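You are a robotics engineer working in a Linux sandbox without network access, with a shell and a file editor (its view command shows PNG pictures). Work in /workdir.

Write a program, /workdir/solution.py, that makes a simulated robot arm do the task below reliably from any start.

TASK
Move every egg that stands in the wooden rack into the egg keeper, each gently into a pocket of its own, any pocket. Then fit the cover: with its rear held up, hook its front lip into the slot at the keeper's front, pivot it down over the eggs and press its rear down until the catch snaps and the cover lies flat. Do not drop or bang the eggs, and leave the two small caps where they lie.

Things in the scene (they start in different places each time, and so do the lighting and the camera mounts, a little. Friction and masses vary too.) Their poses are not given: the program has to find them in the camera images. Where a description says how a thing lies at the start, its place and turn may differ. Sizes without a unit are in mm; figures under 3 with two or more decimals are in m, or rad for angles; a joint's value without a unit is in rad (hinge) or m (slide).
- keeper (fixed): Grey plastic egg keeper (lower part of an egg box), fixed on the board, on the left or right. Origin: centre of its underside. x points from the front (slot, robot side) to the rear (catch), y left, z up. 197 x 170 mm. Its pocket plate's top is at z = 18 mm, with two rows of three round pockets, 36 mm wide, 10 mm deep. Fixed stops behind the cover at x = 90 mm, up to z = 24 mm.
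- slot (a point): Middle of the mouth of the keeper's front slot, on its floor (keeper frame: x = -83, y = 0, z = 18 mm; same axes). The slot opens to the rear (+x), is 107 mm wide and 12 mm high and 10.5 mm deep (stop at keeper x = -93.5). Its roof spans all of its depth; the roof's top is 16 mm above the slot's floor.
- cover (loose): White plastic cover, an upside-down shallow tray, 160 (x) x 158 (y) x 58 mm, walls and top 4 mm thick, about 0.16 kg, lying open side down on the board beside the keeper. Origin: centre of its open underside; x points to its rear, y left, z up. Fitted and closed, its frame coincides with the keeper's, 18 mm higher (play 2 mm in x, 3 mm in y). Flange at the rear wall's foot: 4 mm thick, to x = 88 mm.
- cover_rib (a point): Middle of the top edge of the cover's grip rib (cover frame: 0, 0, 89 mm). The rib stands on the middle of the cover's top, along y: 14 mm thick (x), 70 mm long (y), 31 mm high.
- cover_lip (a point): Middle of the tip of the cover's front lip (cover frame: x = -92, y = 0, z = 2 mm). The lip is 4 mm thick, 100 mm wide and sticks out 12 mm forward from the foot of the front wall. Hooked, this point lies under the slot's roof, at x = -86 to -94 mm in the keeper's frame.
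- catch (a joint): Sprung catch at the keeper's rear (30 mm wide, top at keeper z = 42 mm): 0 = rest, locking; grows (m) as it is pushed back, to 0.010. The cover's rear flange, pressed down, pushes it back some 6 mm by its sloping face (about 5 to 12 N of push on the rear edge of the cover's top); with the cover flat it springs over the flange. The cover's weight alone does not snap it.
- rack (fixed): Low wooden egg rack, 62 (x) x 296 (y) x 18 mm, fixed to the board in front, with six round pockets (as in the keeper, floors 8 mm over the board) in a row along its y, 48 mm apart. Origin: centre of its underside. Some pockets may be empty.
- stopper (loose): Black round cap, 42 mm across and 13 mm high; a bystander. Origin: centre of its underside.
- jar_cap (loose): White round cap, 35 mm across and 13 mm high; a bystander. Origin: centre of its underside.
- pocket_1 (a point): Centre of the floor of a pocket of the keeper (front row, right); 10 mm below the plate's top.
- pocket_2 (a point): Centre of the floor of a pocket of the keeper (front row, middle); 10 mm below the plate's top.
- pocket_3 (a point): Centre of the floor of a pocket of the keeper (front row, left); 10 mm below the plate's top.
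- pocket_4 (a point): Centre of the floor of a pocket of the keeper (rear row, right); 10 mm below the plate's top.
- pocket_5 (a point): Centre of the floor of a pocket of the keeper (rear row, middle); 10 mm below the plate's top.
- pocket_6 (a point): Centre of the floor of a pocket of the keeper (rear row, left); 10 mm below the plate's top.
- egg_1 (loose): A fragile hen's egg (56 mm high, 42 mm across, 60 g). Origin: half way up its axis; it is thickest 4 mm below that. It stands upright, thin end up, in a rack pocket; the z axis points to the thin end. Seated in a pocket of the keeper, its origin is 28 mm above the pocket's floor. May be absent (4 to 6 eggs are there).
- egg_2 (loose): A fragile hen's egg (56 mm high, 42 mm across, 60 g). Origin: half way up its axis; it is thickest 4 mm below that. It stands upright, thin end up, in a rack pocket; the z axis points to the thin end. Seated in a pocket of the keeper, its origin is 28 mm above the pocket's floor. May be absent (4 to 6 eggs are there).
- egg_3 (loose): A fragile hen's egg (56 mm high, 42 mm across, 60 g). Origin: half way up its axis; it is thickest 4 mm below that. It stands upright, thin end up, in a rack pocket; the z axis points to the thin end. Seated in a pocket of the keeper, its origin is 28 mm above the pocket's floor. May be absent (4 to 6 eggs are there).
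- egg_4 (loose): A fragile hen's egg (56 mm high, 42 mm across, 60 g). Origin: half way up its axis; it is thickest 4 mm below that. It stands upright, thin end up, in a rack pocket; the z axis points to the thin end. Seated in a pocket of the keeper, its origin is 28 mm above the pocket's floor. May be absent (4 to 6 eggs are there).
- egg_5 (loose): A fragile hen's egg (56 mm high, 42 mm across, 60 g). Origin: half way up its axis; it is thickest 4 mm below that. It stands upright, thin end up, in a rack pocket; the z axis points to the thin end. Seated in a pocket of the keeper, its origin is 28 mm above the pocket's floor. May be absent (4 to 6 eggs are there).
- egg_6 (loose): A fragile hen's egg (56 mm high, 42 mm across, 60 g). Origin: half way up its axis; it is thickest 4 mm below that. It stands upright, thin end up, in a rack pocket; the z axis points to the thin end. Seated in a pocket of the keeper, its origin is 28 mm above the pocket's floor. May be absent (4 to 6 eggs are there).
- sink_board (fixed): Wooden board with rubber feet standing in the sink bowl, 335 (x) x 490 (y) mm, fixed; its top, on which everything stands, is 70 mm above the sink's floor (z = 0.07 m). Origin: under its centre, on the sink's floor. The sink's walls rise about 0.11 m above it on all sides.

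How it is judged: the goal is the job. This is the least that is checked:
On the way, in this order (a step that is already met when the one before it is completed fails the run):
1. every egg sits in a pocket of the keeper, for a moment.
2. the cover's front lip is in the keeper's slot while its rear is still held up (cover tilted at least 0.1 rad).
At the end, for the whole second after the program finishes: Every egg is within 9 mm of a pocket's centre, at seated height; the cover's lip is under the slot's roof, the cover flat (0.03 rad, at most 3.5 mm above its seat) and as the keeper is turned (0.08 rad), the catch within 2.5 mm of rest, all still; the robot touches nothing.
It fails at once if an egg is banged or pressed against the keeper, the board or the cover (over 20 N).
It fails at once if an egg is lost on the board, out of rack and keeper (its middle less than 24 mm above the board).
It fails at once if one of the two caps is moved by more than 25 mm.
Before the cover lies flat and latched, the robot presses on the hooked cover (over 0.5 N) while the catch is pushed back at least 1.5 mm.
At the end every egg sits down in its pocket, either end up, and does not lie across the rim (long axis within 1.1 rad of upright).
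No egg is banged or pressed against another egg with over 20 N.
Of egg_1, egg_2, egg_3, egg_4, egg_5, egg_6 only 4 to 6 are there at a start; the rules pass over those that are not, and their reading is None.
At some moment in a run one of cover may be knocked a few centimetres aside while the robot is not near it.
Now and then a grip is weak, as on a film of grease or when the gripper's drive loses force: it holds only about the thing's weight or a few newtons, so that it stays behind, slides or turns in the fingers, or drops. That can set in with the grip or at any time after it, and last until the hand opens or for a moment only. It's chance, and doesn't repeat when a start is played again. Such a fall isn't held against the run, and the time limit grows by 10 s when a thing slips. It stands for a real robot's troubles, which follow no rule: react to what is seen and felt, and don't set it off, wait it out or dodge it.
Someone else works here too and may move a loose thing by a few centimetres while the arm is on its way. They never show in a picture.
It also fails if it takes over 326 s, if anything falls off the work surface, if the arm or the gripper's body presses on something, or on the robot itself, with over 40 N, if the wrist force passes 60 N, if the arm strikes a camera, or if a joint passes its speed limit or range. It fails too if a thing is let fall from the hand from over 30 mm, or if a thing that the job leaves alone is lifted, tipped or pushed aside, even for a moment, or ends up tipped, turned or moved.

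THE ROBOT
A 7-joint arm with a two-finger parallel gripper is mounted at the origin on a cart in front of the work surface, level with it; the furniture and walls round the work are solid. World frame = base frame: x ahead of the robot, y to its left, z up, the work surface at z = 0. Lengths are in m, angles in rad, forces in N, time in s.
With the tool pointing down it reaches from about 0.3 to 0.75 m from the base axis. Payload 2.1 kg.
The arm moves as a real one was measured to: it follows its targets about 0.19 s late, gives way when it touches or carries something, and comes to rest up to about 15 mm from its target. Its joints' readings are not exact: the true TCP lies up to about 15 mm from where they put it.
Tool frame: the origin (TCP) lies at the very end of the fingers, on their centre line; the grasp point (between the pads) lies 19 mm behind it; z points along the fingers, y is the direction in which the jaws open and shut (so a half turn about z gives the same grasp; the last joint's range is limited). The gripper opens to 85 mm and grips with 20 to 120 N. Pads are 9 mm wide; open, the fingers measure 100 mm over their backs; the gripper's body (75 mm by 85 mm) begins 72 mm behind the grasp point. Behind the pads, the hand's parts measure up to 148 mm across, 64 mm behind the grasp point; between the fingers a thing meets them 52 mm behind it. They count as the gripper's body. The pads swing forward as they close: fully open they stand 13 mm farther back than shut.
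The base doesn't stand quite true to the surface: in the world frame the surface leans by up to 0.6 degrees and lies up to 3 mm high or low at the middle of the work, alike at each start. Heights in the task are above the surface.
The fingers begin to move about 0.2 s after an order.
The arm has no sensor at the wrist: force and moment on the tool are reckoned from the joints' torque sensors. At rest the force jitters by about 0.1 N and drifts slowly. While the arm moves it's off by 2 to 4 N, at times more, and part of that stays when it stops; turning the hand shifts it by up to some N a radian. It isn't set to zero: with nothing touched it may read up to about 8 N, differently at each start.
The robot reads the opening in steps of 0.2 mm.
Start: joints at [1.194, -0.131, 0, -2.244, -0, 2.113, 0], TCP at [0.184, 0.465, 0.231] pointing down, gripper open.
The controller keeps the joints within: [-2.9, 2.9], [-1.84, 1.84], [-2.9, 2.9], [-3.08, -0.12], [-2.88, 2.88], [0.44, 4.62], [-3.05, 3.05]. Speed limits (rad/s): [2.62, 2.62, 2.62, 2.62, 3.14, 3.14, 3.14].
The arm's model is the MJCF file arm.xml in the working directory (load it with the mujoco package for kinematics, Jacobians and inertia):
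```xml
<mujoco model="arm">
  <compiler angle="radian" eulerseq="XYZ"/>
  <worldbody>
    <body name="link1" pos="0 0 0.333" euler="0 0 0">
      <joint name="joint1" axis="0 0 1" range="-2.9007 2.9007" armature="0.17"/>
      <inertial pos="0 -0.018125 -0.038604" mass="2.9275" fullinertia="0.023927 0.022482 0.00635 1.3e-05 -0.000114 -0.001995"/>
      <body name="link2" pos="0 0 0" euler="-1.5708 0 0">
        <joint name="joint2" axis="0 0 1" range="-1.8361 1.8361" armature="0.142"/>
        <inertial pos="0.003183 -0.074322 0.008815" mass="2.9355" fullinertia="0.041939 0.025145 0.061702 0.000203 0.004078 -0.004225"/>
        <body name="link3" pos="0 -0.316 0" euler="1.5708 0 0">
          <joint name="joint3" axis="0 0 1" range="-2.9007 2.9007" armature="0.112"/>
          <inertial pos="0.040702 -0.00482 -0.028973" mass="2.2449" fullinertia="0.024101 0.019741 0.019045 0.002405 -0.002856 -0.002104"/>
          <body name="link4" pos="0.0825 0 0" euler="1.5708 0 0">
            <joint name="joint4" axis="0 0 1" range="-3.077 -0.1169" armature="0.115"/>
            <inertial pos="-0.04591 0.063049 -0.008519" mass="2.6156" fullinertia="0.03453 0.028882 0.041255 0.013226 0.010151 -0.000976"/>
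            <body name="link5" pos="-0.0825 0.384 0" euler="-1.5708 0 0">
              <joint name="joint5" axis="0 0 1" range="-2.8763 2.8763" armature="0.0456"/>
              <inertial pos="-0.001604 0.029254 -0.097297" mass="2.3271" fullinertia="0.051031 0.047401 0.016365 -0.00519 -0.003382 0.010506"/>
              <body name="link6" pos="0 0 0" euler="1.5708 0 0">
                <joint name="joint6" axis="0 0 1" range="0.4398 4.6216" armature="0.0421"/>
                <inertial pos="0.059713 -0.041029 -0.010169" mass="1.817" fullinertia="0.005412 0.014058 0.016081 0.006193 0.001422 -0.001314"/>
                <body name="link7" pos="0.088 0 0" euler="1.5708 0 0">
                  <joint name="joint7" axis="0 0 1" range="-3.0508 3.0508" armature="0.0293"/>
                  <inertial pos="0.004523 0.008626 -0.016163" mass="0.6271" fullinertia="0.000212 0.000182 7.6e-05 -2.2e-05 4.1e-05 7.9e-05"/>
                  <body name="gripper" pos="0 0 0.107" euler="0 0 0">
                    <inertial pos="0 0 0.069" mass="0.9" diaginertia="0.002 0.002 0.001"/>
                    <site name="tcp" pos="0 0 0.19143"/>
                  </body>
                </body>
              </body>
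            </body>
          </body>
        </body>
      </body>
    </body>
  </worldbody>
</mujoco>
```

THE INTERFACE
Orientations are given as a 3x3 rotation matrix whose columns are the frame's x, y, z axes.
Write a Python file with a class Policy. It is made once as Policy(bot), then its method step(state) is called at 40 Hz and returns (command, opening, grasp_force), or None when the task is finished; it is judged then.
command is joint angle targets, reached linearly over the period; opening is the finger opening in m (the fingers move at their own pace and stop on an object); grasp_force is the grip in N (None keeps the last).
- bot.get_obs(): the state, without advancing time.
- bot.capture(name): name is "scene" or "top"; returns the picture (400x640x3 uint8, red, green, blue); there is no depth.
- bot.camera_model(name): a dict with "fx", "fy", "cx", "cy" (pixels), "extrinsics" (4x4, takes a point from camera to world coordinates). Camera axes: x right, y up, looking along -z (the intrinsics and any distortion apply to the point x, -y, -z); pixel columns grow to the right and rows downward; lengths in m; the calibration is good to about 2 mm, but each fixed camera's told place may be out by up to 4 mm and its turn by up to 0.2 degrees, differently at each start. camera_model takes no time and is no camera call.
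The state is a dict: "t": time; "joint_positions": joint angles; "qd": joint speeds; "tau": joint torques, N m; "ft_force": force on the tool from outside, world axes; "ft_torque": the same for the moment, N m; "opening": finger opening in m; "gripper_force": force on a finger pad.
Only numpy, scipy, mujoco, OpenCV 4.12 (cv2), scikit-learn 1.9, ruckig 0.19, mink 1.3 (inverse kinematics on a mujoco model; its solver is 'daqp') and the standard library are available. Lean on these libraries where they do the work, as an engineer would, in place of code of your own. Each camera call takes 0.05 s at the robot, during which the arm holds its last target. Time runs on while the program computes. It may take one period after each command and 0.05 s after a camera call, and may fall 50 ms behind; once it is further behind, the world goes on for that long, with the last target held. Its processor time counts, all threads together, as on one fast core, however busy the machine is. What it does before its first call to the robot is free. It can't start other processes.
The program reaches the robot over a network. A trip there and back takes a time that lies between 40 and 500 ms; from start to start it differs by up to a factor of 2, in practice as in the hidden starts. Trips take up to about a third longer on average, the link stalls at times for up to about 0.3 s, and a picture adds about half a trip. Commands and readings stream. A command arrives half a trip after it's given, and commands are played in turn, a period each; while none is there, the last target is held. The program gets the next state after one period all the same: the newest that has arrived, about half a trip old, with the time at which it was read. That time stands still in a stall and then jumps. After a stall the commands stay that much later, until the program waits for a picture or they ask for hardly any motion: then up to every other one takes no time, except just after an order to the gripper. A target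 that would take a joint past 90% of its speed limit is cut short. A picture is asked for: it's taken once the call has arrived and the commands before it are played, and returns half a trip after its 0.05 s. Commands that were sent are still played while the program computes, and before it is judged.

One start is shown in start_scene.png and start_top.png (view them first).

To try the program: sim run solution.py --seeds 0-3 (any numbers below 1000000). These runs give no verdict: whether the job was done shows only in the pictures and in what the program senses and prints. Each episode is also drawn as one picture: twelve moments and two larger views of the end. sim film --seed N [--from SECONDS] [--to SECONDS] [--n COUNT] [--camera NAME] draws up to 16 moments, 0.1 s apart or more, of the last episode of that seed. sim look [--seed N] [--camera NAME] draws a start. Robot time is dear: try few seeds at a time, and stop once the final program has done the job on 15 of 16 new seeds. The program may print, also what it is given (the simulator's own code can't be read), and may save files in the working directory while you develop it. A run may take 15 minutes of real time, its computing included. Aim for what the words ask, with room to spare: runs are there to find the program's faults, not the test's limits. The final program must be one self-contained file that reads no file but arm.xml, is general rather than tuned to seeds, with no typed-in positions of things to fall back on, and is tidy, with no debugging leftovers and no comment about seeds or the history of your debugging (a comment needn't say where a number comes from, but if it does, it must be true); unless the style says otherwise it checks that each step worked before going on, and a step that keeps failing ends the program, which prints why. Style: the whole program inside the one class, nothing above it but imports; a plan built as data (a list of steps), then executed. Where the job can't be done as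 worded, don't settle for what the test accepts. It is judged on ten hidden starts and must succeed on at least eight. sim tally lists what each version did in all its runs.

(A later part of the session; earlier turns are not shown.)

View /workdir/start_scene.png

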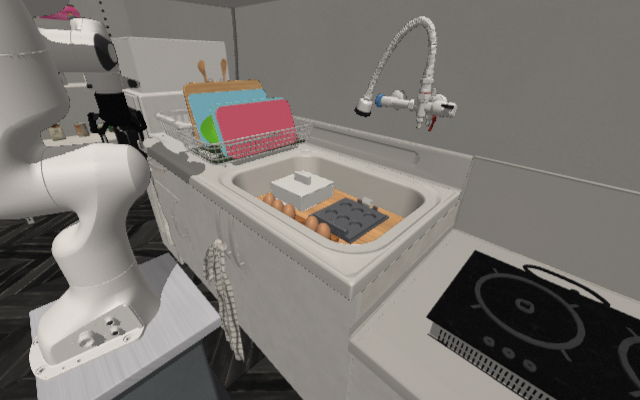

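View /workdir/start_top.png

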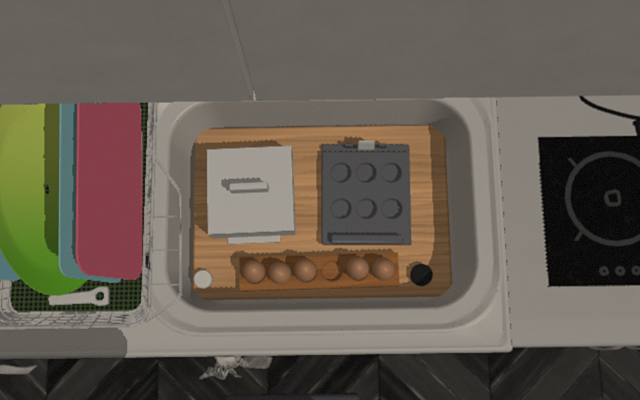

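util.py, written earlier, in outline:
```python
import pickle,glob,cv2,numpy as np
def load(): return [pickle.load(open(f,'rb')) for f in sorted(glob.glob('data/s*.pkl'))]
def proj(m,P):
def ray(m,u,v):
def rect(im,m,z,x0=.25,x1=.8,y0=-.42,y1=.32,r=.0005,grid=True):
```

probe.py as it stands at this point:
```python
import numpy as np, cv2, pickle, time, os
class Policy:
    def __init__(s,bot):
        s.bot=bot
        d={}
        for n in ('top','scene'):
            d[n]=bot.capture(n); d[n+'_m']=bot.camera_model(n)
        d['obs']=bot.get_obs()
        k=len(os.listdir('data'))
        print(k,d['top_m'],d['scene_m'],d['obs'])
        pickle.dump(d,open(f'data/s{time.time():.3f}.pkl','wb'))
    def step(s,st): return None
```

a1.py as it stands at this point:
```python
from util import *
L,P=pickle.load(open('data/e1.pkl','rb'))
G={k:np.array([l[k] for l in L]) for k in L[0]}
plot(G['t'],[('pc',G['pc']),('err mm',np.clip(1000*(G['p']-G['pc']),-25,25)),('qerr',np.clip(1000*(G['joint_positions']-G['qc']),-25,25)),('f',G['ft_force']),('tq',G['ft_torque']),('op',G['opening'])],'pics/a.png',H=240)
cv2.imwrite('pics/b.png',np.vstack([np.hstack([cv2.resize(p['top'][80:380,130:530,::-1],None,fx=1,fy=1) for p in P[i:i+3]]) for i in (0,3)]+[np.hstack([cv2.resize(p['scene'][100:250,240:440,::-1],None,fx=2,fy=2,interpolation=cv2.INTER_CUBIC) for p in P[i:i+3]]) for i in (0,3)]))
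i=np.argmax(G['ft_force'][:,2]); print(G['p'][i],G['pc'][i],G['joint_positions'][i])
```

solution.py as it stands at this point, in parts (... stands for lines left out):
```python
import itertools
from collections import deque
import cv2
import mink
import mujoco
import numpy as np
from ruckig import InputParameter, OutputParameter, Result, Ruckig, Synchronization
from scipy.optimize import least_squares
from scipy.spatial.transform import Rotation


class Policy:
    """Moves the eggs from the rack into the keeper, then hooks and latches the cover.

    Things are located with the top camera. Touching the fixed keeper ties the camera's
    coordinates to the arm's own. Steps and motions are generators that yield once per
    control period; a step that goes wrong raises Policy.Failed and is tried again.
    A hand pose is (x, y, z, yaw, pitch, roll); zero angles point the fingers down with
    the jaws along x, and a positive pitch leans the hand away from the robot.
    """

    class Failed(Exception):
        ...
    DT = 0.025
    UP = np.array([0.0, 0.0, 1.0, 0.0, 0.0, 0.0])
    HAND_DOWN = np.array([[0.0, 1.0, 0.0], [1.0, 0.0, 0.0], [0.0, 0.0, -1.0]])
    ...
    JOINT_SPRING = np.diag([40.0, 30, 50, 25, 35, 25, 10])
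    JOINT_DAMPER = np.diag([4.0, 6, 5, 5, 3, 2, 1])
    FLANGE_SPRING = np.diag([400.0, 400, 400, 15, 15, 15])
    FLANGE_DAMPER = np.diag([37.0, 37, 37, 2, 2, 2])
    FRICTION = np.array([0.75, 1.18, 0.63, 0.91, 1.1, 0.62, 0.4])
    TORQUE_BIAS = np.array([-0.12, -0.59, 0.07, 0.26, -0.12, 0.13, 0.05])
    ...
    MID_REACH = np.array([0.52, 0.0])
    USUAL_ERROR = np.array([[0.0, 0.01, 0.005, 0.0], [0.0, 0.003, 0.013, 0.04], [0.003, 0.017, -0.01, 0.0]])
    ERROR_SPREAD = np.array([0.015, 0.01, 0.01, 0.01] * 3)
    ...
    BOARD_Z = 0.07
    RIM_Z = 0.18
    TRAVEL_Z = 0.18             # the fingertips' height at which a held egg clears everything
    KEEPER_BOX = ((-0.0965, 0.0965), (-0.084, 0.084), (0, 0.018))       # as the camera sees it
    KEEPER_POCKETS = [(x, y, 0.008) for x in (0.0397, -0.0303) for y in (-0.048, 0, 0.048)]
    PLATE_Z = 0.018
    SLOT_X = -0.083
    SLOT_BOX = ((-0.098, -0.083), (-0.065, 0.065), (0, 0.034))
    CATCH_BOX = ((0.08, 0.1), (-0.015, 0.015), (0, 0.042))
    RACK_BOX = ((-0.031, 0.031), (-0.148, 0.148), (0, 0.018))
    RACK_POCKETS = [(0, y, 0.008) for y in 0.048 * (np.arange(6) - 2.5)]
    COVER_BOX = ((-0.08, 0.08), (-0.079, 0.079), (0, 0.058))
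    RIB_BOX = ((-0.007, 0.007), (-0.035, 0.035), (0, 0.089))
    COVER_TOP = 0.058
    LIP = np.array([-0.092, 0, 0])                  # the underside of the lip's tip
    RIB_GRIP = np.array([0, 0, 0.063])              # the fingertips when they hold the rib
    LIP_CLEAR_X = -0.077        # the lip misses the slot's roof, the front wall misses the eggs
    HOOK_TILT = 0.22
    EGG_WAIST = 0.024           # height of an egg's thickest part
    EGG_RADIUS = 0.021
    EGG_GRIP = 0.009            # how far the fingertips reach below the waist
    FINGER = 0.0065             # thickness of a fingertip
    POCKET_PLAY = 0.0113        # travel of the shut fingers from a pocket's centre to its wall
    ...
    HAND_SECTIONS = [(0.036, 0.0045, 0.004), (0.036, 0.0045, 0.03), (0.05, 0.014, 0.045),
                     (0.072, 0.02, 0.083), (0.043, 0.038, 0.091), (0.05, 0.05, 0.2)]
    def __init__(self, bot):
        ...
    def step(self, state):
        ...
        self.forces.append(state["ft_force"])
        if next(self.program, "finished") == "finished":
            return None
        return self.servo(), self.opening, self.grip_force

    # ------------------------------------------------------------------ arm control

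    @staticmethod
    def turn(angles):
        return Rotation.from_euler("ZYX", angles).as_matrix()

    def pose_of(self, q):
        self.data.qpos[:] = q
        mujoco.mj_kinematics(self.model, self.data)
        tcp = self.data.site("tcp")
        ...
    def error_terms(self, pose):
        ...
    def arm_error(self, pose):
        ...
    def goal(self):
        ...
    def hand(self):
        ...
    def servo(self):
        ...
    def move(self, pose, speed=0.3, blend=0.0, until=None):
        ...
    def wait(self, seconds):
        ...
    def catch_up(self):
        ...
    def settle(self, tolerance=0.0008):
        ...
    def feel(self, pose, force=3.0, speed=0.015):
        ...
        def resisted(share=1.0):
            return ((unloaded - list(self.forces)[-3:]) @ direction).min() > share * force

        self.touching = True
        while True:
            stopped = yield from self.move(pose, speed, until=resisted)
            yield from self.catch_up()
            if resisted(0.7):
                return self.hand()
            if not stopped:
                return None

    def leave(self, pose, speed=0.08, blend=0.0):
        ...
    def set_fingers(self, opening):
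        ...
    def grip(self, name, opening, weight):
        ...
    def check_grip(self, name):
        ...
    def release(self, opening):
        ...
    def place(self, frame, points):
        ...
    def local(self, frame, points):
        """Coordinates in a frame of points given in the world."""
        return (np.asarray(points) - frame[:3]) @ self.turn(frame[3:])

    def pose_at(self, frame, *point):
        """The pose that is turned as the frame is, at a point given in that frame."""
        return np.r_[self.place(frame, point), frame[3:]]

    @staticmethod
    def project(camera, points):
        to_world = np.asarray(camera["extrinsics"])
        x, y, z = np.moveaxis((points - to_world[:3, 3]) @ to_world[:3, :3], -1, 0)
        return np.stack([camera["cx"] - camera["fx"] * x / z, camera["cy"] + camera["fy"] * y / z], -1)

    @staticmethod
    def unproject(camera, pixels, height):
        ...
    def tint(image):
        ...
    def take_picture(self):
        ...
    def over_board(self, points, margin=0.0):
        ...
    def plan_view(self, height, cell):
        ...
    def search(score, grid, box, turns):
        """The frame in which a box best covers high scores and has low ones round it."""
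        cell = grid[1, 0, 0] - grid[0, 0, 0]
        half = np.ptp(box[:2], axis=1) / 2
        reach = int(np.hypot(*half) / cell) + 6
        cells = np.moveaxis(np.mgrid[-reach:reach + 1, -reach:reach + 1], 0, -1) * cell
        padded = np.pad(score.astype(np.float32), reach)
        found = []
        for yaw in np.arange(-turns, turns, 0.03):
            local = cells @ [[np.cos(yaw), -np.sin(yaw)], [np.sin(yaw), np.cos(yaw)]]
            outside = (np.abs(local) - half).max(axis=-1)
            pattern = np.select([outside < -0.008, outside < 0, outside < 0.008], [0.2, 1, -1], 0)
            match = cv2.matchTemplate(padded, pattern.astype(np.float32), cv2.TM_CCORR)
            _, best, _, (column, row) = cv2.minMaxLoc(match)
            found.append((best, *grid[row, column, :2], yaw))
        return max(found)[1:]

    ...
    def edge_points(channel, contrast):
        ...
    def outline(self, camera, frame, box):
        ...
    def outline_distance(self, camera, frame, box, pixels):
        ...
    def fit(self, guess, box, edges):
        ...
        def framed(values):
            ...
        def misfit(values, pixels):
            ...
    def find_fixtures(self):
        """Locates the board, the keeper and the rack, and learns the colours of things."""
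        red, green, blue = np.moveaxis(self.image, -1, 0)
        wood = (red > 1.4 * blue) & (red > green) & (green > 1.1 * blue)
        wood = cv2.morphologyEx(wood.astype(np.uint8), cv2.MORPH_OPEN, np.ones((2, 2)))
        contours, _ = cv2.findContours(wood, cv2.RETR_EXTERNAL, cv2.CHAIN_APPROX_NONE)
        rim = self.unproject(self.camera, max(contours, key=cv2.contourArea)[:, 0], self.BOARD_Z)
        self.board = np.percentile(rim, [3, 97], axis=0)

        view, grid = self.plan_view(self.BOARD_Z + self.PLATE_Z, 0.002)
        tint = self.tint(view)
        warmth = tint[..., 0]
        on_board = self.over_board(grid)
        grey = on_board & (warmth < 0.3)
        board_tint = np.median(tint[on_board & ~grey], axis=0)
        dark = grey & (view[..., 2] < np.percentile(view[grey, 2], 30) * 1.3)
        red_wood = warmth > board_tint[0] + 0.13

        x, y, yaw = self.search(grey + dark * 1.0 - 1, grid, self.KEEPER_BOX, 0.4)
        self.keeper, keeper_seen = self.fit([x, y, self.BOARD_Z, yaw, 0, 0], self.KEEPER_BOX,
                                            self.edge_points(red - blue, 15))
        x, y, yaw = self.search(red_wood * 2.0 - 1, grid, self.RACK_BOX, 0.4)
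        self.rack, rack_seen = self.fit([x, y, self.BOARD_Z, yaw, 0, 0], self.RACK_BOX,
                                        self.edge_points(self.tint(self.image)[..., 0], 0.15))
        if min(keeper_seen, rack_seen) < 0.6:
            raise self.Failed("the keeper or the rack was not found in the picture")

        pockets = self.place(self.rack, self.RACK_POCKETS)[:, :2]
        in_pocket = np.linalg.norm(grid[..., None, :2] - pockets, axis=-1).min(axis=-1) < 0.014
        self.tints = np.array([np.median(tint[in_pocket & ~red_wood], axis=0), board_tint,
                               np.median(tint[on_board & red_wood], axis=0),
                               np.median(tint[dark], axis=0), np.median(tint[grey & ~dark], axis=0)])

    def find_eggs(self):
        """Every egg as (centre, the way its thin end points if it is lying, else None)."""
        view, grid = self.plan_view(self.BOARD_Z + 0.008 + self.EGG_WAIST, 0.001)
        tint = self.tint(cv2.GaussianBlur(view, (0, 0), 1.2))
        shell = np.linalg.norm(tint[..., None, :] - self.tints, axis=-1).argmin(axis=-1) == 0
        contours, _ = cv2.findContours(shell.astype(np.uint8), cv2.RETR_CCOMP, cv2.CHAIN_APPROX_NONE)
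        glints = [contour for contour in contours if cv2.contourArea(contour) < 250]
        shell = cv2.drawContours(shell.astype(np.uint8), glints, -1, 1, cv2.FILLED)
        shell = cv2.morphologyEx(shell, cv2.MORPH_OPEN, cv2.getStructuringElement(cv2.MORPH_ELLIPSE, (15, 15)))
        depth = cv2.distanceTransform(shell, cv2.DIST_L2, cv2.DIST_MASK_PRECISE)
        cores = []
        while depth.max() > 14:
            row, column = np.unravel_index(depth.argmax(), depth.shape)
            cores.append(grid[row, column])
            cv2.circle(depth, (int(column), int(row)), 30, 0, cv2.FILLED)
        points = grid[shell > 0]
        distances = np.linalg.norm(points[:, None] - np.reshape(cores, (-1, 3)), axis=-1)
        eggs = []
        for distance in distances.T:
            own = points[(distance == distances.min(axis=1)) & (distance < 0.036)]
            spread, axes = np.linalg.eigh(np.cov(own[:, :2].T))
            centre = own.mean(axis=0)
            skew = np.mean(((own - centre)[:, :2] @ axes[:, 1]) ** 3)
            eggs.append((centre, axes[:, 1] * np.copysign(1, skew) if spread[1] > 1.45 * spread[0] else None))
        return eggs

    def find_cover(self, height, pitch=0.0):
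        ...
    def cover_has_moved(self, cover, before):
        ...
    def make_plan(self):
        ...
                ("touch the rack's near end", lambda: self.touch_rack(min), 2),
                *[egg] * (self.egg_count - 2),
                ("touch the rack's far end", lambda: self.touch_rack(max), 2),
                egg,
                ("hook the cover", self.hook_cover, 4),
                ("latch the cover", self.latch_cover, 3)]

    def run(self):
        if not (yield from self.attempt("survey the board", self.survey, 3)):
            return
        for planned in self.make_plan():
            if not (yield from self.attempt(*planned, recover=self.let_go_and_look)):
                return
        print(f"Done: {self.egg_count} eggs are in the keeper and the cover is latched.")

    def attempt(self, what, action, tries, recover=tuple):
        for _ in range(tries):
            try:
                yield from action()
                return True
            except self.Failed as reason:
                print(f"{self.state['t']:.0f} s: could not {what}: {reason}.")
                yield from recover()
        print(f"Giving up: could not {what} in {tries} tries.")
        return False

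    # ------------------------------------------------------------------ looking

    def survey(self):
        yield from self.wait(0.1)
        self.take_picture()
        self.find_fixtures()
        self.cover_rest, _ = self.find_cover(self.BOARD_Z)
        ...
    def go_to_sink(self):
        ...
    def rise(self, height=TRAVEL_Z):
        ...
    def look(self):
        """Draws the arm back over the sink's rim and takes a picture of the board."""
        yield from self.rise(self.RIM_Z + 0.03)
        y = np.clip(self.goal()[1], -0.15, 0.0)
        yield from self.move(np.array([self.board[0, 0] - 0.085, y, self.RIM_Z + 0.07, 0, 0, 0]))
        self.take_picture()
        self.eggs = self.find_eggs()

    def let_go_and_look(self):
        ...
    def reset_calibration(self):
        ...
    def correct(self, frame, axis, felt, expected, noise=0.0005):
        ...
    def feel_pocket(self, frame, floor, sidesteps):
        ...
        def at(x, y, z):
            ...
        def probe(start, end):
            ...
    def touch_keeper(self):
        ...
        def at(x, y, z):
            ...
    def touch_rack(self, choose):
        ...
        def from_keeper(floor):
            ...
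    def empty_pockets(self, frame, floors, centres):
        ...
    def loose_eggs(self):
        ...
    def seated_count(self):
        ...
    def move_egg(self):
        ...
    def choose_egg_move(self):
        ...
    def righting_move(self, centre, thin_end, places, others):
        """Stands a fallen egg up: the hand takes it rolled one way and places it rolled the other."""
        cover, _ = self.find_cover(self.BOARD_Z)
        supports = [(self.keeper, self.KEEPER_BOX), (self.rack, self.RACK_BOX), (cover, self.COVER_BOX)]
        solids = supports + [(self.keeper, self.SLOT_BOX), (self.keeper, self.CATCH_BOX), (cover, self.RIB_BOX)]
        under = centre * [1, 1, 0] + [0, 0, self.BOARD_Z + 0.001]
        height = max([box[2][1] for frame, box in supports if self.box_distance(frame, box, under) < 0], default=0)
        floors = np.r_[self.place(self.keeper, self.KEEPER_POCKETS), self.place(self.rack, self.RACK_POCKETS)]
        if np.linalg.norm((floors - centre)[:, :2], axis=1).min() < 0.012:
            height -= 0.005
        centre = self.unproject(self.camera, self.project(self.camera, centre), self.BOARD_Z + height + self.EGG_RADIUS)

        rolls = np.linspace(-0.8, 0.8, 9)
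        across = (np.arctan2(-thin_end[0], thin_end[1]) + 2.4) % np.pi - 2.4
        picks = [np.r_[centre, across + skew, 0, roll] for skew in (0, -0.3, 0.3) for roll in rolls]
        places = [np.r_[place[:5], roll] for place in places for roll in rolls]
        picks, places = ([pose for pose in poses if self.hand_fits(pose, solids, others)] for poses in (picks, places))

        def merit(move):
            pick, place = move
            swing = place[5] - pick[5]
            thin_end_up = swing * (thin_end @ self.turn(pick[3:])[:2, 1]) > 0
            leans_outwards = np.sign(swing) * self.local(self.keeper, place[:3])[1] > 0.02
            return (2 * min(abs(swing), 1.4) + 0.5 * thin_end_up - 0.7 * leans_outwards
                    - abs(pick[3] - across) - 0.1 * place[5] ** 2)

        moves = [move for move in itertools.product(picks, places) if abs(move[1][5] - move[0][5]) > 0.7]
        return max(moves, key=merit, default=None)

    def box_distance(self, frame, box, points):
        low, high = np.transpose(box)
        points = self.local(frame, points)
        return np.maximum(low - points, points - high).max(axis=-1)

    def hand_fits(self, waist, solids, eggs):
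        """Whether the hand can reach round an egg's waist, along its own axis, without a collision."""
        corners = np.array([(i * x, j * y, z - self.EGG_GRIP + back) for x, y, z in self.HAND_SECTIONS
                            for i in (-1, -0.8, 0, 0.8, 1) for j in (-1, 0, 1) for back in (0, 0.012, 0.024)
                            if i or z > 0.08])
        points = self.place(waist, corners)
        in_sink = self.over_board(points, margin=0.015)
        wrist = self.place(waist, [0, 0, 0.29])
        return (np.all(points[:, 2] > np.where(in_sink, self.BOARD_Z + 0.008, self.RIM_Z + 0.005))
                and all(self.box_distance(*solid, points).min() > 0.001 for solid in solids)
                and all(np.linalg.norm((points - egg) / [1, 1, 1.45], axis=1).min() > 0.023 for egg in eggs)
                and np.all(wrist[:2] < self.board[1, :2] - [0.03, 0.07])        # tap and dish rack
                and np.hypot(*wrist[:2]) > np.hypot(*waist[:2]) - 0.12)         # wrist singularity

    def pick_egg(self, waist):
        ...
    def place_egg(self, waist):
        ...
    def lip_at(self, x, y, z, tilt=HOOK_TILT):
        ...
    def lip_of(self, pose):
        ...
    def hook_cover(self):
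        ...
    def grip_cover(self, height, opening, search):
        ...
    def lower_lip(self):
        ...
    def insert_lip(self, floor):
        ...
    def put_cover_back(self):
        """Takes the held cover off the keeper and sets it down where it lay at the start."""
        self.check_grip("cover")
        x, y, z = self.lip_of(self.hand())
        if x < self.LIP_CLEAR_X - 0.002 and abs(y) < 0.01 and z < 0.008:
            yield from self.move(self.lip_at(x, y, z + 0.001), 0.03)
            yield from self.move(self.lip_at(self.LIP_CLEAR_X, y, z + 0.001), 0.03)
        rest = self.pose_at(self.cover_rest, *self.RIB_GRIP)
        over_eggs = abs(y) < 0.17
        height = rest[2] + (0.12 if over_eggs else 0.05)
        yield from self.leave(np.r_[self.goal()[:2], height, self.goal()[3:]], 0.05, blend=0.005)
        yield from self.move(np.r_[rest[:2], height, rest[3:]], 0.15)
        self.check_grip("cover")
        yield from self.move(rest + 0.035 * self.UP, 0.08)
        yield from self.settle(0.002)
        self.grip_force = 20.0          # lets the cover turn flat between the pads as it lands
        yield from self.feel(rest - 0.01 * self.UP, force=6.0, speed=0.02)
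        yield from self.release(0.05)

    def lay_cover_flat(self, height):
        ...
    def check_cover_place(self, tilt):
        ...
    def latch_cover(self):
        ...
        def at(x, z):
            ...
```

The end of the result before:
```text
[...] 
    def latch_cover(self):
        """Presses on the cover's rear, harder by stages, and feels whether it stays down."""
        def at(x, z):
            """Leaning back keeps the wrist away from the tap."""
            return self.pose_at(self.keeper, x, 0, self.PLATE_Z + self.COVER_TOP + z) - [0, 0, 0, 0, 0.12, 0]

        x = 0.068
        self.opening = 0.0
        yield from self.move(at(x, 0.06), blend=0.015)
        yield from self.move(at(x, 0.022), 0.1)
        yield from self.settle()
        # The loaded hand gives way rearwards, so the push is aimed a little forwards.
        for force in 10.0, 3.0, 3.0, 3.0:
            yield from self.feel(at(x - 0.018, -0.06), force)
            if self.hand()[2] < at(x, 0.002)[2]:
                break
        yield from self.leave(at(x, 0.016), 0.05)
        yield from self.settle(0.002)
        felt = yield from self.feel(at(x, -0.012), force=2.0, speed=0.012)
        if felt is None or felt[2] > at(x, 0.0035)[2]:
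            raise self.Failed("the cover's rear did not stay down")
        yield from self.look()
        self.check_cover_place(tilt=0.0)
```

```bash
cd /workdir; python - <<'E'
s=open('solution.py').read()
def rep(a,b):
    global s
    assert a in s,a
    s=s.replace(a,b)
def between(a,b,new):
    global s
    i=s.index(a);j=s.index(b,i) if b else len(s);s=s[:i]+new+s[j:]
rep('''            if resisted(0.7):
                return self.hand()
            if not stopped:
''','''            if resisted(0.7):
                if (self.goal() - self.hand())[:3] @ direction > 0.0015:
                    return self.hand()
                unloaded = np.mean(self.forces, axis=0)     # not held back: the reading has drifted
            if not stopped:
''')
rep("self.board[0, 0] - 0.085","self.board[0, 0] - 0.097")
between("    def run(self)","    # ------------------------------------------------------------------ looking",'''    def run(self):
        """Surveys the board, builds the plan from what is seen and executes it."""
        if not (yield from self.attempt("survey the board", self.survey, 3, lambda: self.wait(0.5))):
            return
        for what, action, tries in self.make_plan():
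            if not (yield from self.attempt(what, action, tries, self.let_go_and_look)):
                return
        print(f"Done: {self.egg_count} eggs are in the keeper and the cover is latched.")

    def attempt(self, what, action, tries, recover):
        for _ in range(tries):
            try:
                yield from action()
                return True
            except self.Failed as reason:
                print(f"{self.state['t']:.0f} s: could not {what}: {reason}.")
                yield from recover()
        print(f"Giving up: could not {what} in {tries} tries.")
        return False

''')
rep("Touching the fixed keeper ties the camera's\n    coordinates","Touching the keeper and the rack ties the camera's\n    coordinates")
rep('"""The frame in which a box best','"""The x, y and yaw at which a box best')
rep('''        shell = cv2.morphologyEx(shell, cv2.MORPH_OPEN, cv2.getStructuringElement(cv2.MORPH_ELLIPSE, (15, 15)))
''','''        disc = cv2.getStructuringElement(cv2.MORPH_ELLIPSE, (15, 15))
        shell = cv2.morphologyEx(shell, cv2.MORPH_OPEN, disc)
''')
between("        solids = supports +","        def merit",'''        solids = [*supports, (self.keeper, self.SLOT_BOX), (self.keeper, self.CATCH_BOX),
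                  (cover, self.RIB_BOX)]
        under = np.r_[centre[:2], self.BOARD_Z + 0.001]
        tops = [box[2][1] for frame, box in supports if self.box_distance(frame, box, under) < 0]
        height = self.BOARD_Z + max(tops, default=0) + self.EGG_RADIUS
        floors = np.r_[self.place(self.keeper, self.KEEPER_POCKETS), self.place(self.rack, self.RACK_POCKETS)]
        if np.linalg.norm((floors - centre)[:, :2], axis=1).min() < 0.012:
            height -= 0.005
        centre = self.unproject(self.camera, self.project(self.camera, centre), height)

        rolls = np.linspace(-0.8, 0.8, 9)
        across = (np.arctan2(-thin_end[0], thin_end[1]) + 2.4) % np.pi - 2.4    # in the last joint's range
        picks = [np.r_[centre, across + skew, 0, roll] for skew in (0, -0.3, 0.3) for roll in rolls]
        picks = [pose for pose in picks if self.hand_fits(pose, solids, others)]
        places = [np.r_[place[:5], roll] for place in places for roll in rolls]
        places = [pose for pose in places if self.hand_fits(pose, solids, others)]

''')
# keep box_distance with the other geometry helpers
i=s.index("    def box_distance");j=s.index("    def hand_fits");b=s[i:j];s=s[:i]+s[j:]
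rep("    @staticmethod\n    def project",b+"    @staticmethod\n    def project")
rep('''        x, y, z = self.lip_of(self.hand())
        if x <''','''        x, y, z = self.lip_of(self.hand())
        # A lip that is in the slot is drawn out first.
        if x <''')
rep('''        self.tints = np.array([np''','''        # Egg shell, board, rack, dark plastic, light plastic.
        self.tints = np.array([np''')
open('solution.py','w').write(s)
E
mkdir -p data/old; cat > probe.py <<'E'
import pickle,time
class Policy:
    def __init__(s,bot):
        d=dict(top=bot.capture('top'),top_m=bot.camera_model('top'));pickle.dump(d,open(f'data/s{time.time():.3f}.pkl','wb'))
    def step(s,st): return None
E
sim run probe.py --seeds 100-123 | tail -1
cat > pe.py <<'E'
from util import *
from solution import Policy
np.set_printoptions(precision=3,suppress=True,linewidth=200)
O=[]
for d in load()[12:]:
    p=Policy.__new__(Policy);p.image=d['top'].astype(np.float32);p.camera=d['top_m'];S=[]
    f=p.fit
    def fit(*a): r=f(*a);S.append(r[1]);return r
    p.fit=fit;p.find_fixtures();E=p.find_eggs();c,ok=p.find_cover(.07)
    v,g=p.plan_view(.102,.001);t=p.tint(cv2.GaussianBlur(v,(0,0),1.2));cl=np.linalg.norm(t[...,None,:]-p.tints,axis=-1).argmin(-1)
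    off=[np.linalg.norm((p.place(p.rack,p.RACK_POCKETS)-e[0])[:,:2],axis=1).min() for e in E]
    print(len(E),sum(e[1] is not None for e in E),ok,np.array(S),p.keeper[[0,1,3]],p.board[:,:2].ravel(),'off %.1f'%(1000*max(off)),'edge %.0f'%(1000*(min(e[0][0] for e in E)-p.board[0,0])),np.linalg.norm(p.tints[1:3]-p.tints[0],axis=1))
    v=v[::-1,::-1,::-1].astype(np.uint8).copy();v[(cl==0)[::-1,::-1]]=(0,255,0);O.append(cv2.resize(v,(380,280),interpolation=cv2.INTER_AREA))
cv2.imwrite('pics/a.png',np.vstack([np.hstack(O[i:i+4]) for i in range(0,24,4)]))
E
python pe.py
```

View /workdir/pics/a.png

```text
24 run
5 0 True [0.988 0.978 1.026 1.026] [0.587 0.055 0.018] [ 0.388 -0.33   0.722  0.157] off 2.1 edge 45 [0.295 0.375]
6 0 True [0.995 1.035 0.993 0.993] [ 0.602 -0.202 -0.038] [ 0.392 -0.327  0.724  0.16 ] off 2.9 edge 53 [0.272 0.345]
4 0 True [0.996 1.024 0.976 0.976] [ 0.599 -0.213 -0.09 ] [ 0.386 -0.335  0.718  0.151] off 4.3 edge 44 [0.299 0.273]
6 0 True [0.967 0.986 1.053 1.053] [0.601 0.035 0.072] [ 0.389 -0.321  0.721  0.165] off 2.3 edge 48 [0.438 0.444]
4 0 True [0.979 1.007 0.976 0.976] [ 0.587 -0.175 -0.073] [ 0.383 -0.329  0.715  0.156] off 3.4 edge 44 [0.373 0.338]
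4 0 True [0.929 1.045 0.991 0.991] [ 0.601 -0.179 -0.001] [ 0.39  -0.323  0.724  0.164] off 2.1 edge 50 [0.197 0.41 ]
5 0 True [0.989 0.918 0.989 0.989] [ 0.601  0.018 -0.009] [ 0.385 -0.332  0.717  0.153] off 3.1 edge 42 [0.207 0.444]
4 0 True [0.97  1.017 1.004 1.004] [ 0.604 -0.179  0.047] [ 0.388 -0.332  0.721  0.153] off 3.2 edge 53 [0.266 0.419]
4 0 True [0.982 0.808 1.007 1.007] [ 0.59  -0.02  -0.034] [ 0.385 -0.336  0.718  0.15 ] off 2.6 edge 52 [0.293 0.351]
6 0 True [0.971 1.027 0.973 0.877] [ 0.595 -0.208 -0.029] [ 0.387 -0.334  0.721  0.153] off 2.9 edge 46 [0.382 0.441]
4 0 True [0.975 1.049 1.005 0.655] [0.603 0.041 0.001] [ 0.381 -0.331  0.713  0.155] off 2.1 edge 68 [0.201 0.371]
6 0 True [0.987 0.965 0.998 0.998] [ 0.602 -0.216  0.029] [ 0.387 -0.333  0.72   0.153] off 2.9 edge 60 [0.269 0.403]
4 0 True [0.994 0.992 1.001 0.893] [ 0.591 -0.213  0.021] [ 0.392 -0.326  0.725  0.158] off 2.5 edge 53 [0.317 0.381]
5 0 True [0.978 1.036 0.996 0.996] [ 0.595 -0.183 -0.096] [ 0.388 -0.326  0.721  0.16 ] off 3.1 edge 56 [0.202 0.411]
4 0 True [0.973 1.039 1.009 1.009] [0.601 0.043 0.041] [ 0.381 -0.333  0.714  0.154] off 2.7 edge 59 [0.54  0.431]
5 0 True [0.972 1.083 1.045 1.045] [0.6   0.033 0.063] [ 0.386 -0.331  0.719  0.155] off 3.2 edge 67 [0.316 0.335]
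5 0 True [0.959 1.06  0.991 0.991] [ 0.593 -0.172  0.088] [ 0.386 -0.328  0.719  0.157] off 2.5 edge 55 [0.268 0.356]
5 0 True [0.994 1.063 1.028 1.028] [ 0.6   -0.227 -0.03 ] [ 0.385 -0.328  0.717  0.158] off 2.2 edge 49 [0.276 0.41 ]
6 0 True [0.966 1.06  1.    1.   ] [ 0.6    0.022 -0.059] [ 0.384 -0.328  0.717  0.157] off 2.4 edge 64 [0.35  0.401]
6 0 True [0.946 1.051 1.011 1.011] [ 0.607 -0.194 -0.073] [ 0.388 -0.326  0.722  0.16 ] off 2.3 edge 58 [0.304 0.423]
4 0 True [0.964 1.071 0.987 0.623] [ 0.598 -0.227  0.015] [ 0.385 -0.333  0.716  0.152] off 2.4 edge 44 [0.182 0.268]
5 0 True [0.991 1.072 1.017 1.017] [ 0.606 -0.204  0.031] [ 0.386 -0.335  0.719  0.151] off 2.2 edge 59 [0.394 0.414]
4 0 True [0.968 0.991 0.974 0.974] [ 0.596 -0.211 -0.06 ] [ 0.383 -0.331  0.716  0.155] off 3.0 edge 53 [0.145 0.264]
5 0 True [0.959 1.136 0.993 0.993] [ 0.594  0.047 -0.06 ] [ 0.39  -0.325  0.723  0.161] off 3.0 edge 57 [0.305 0.387]
```

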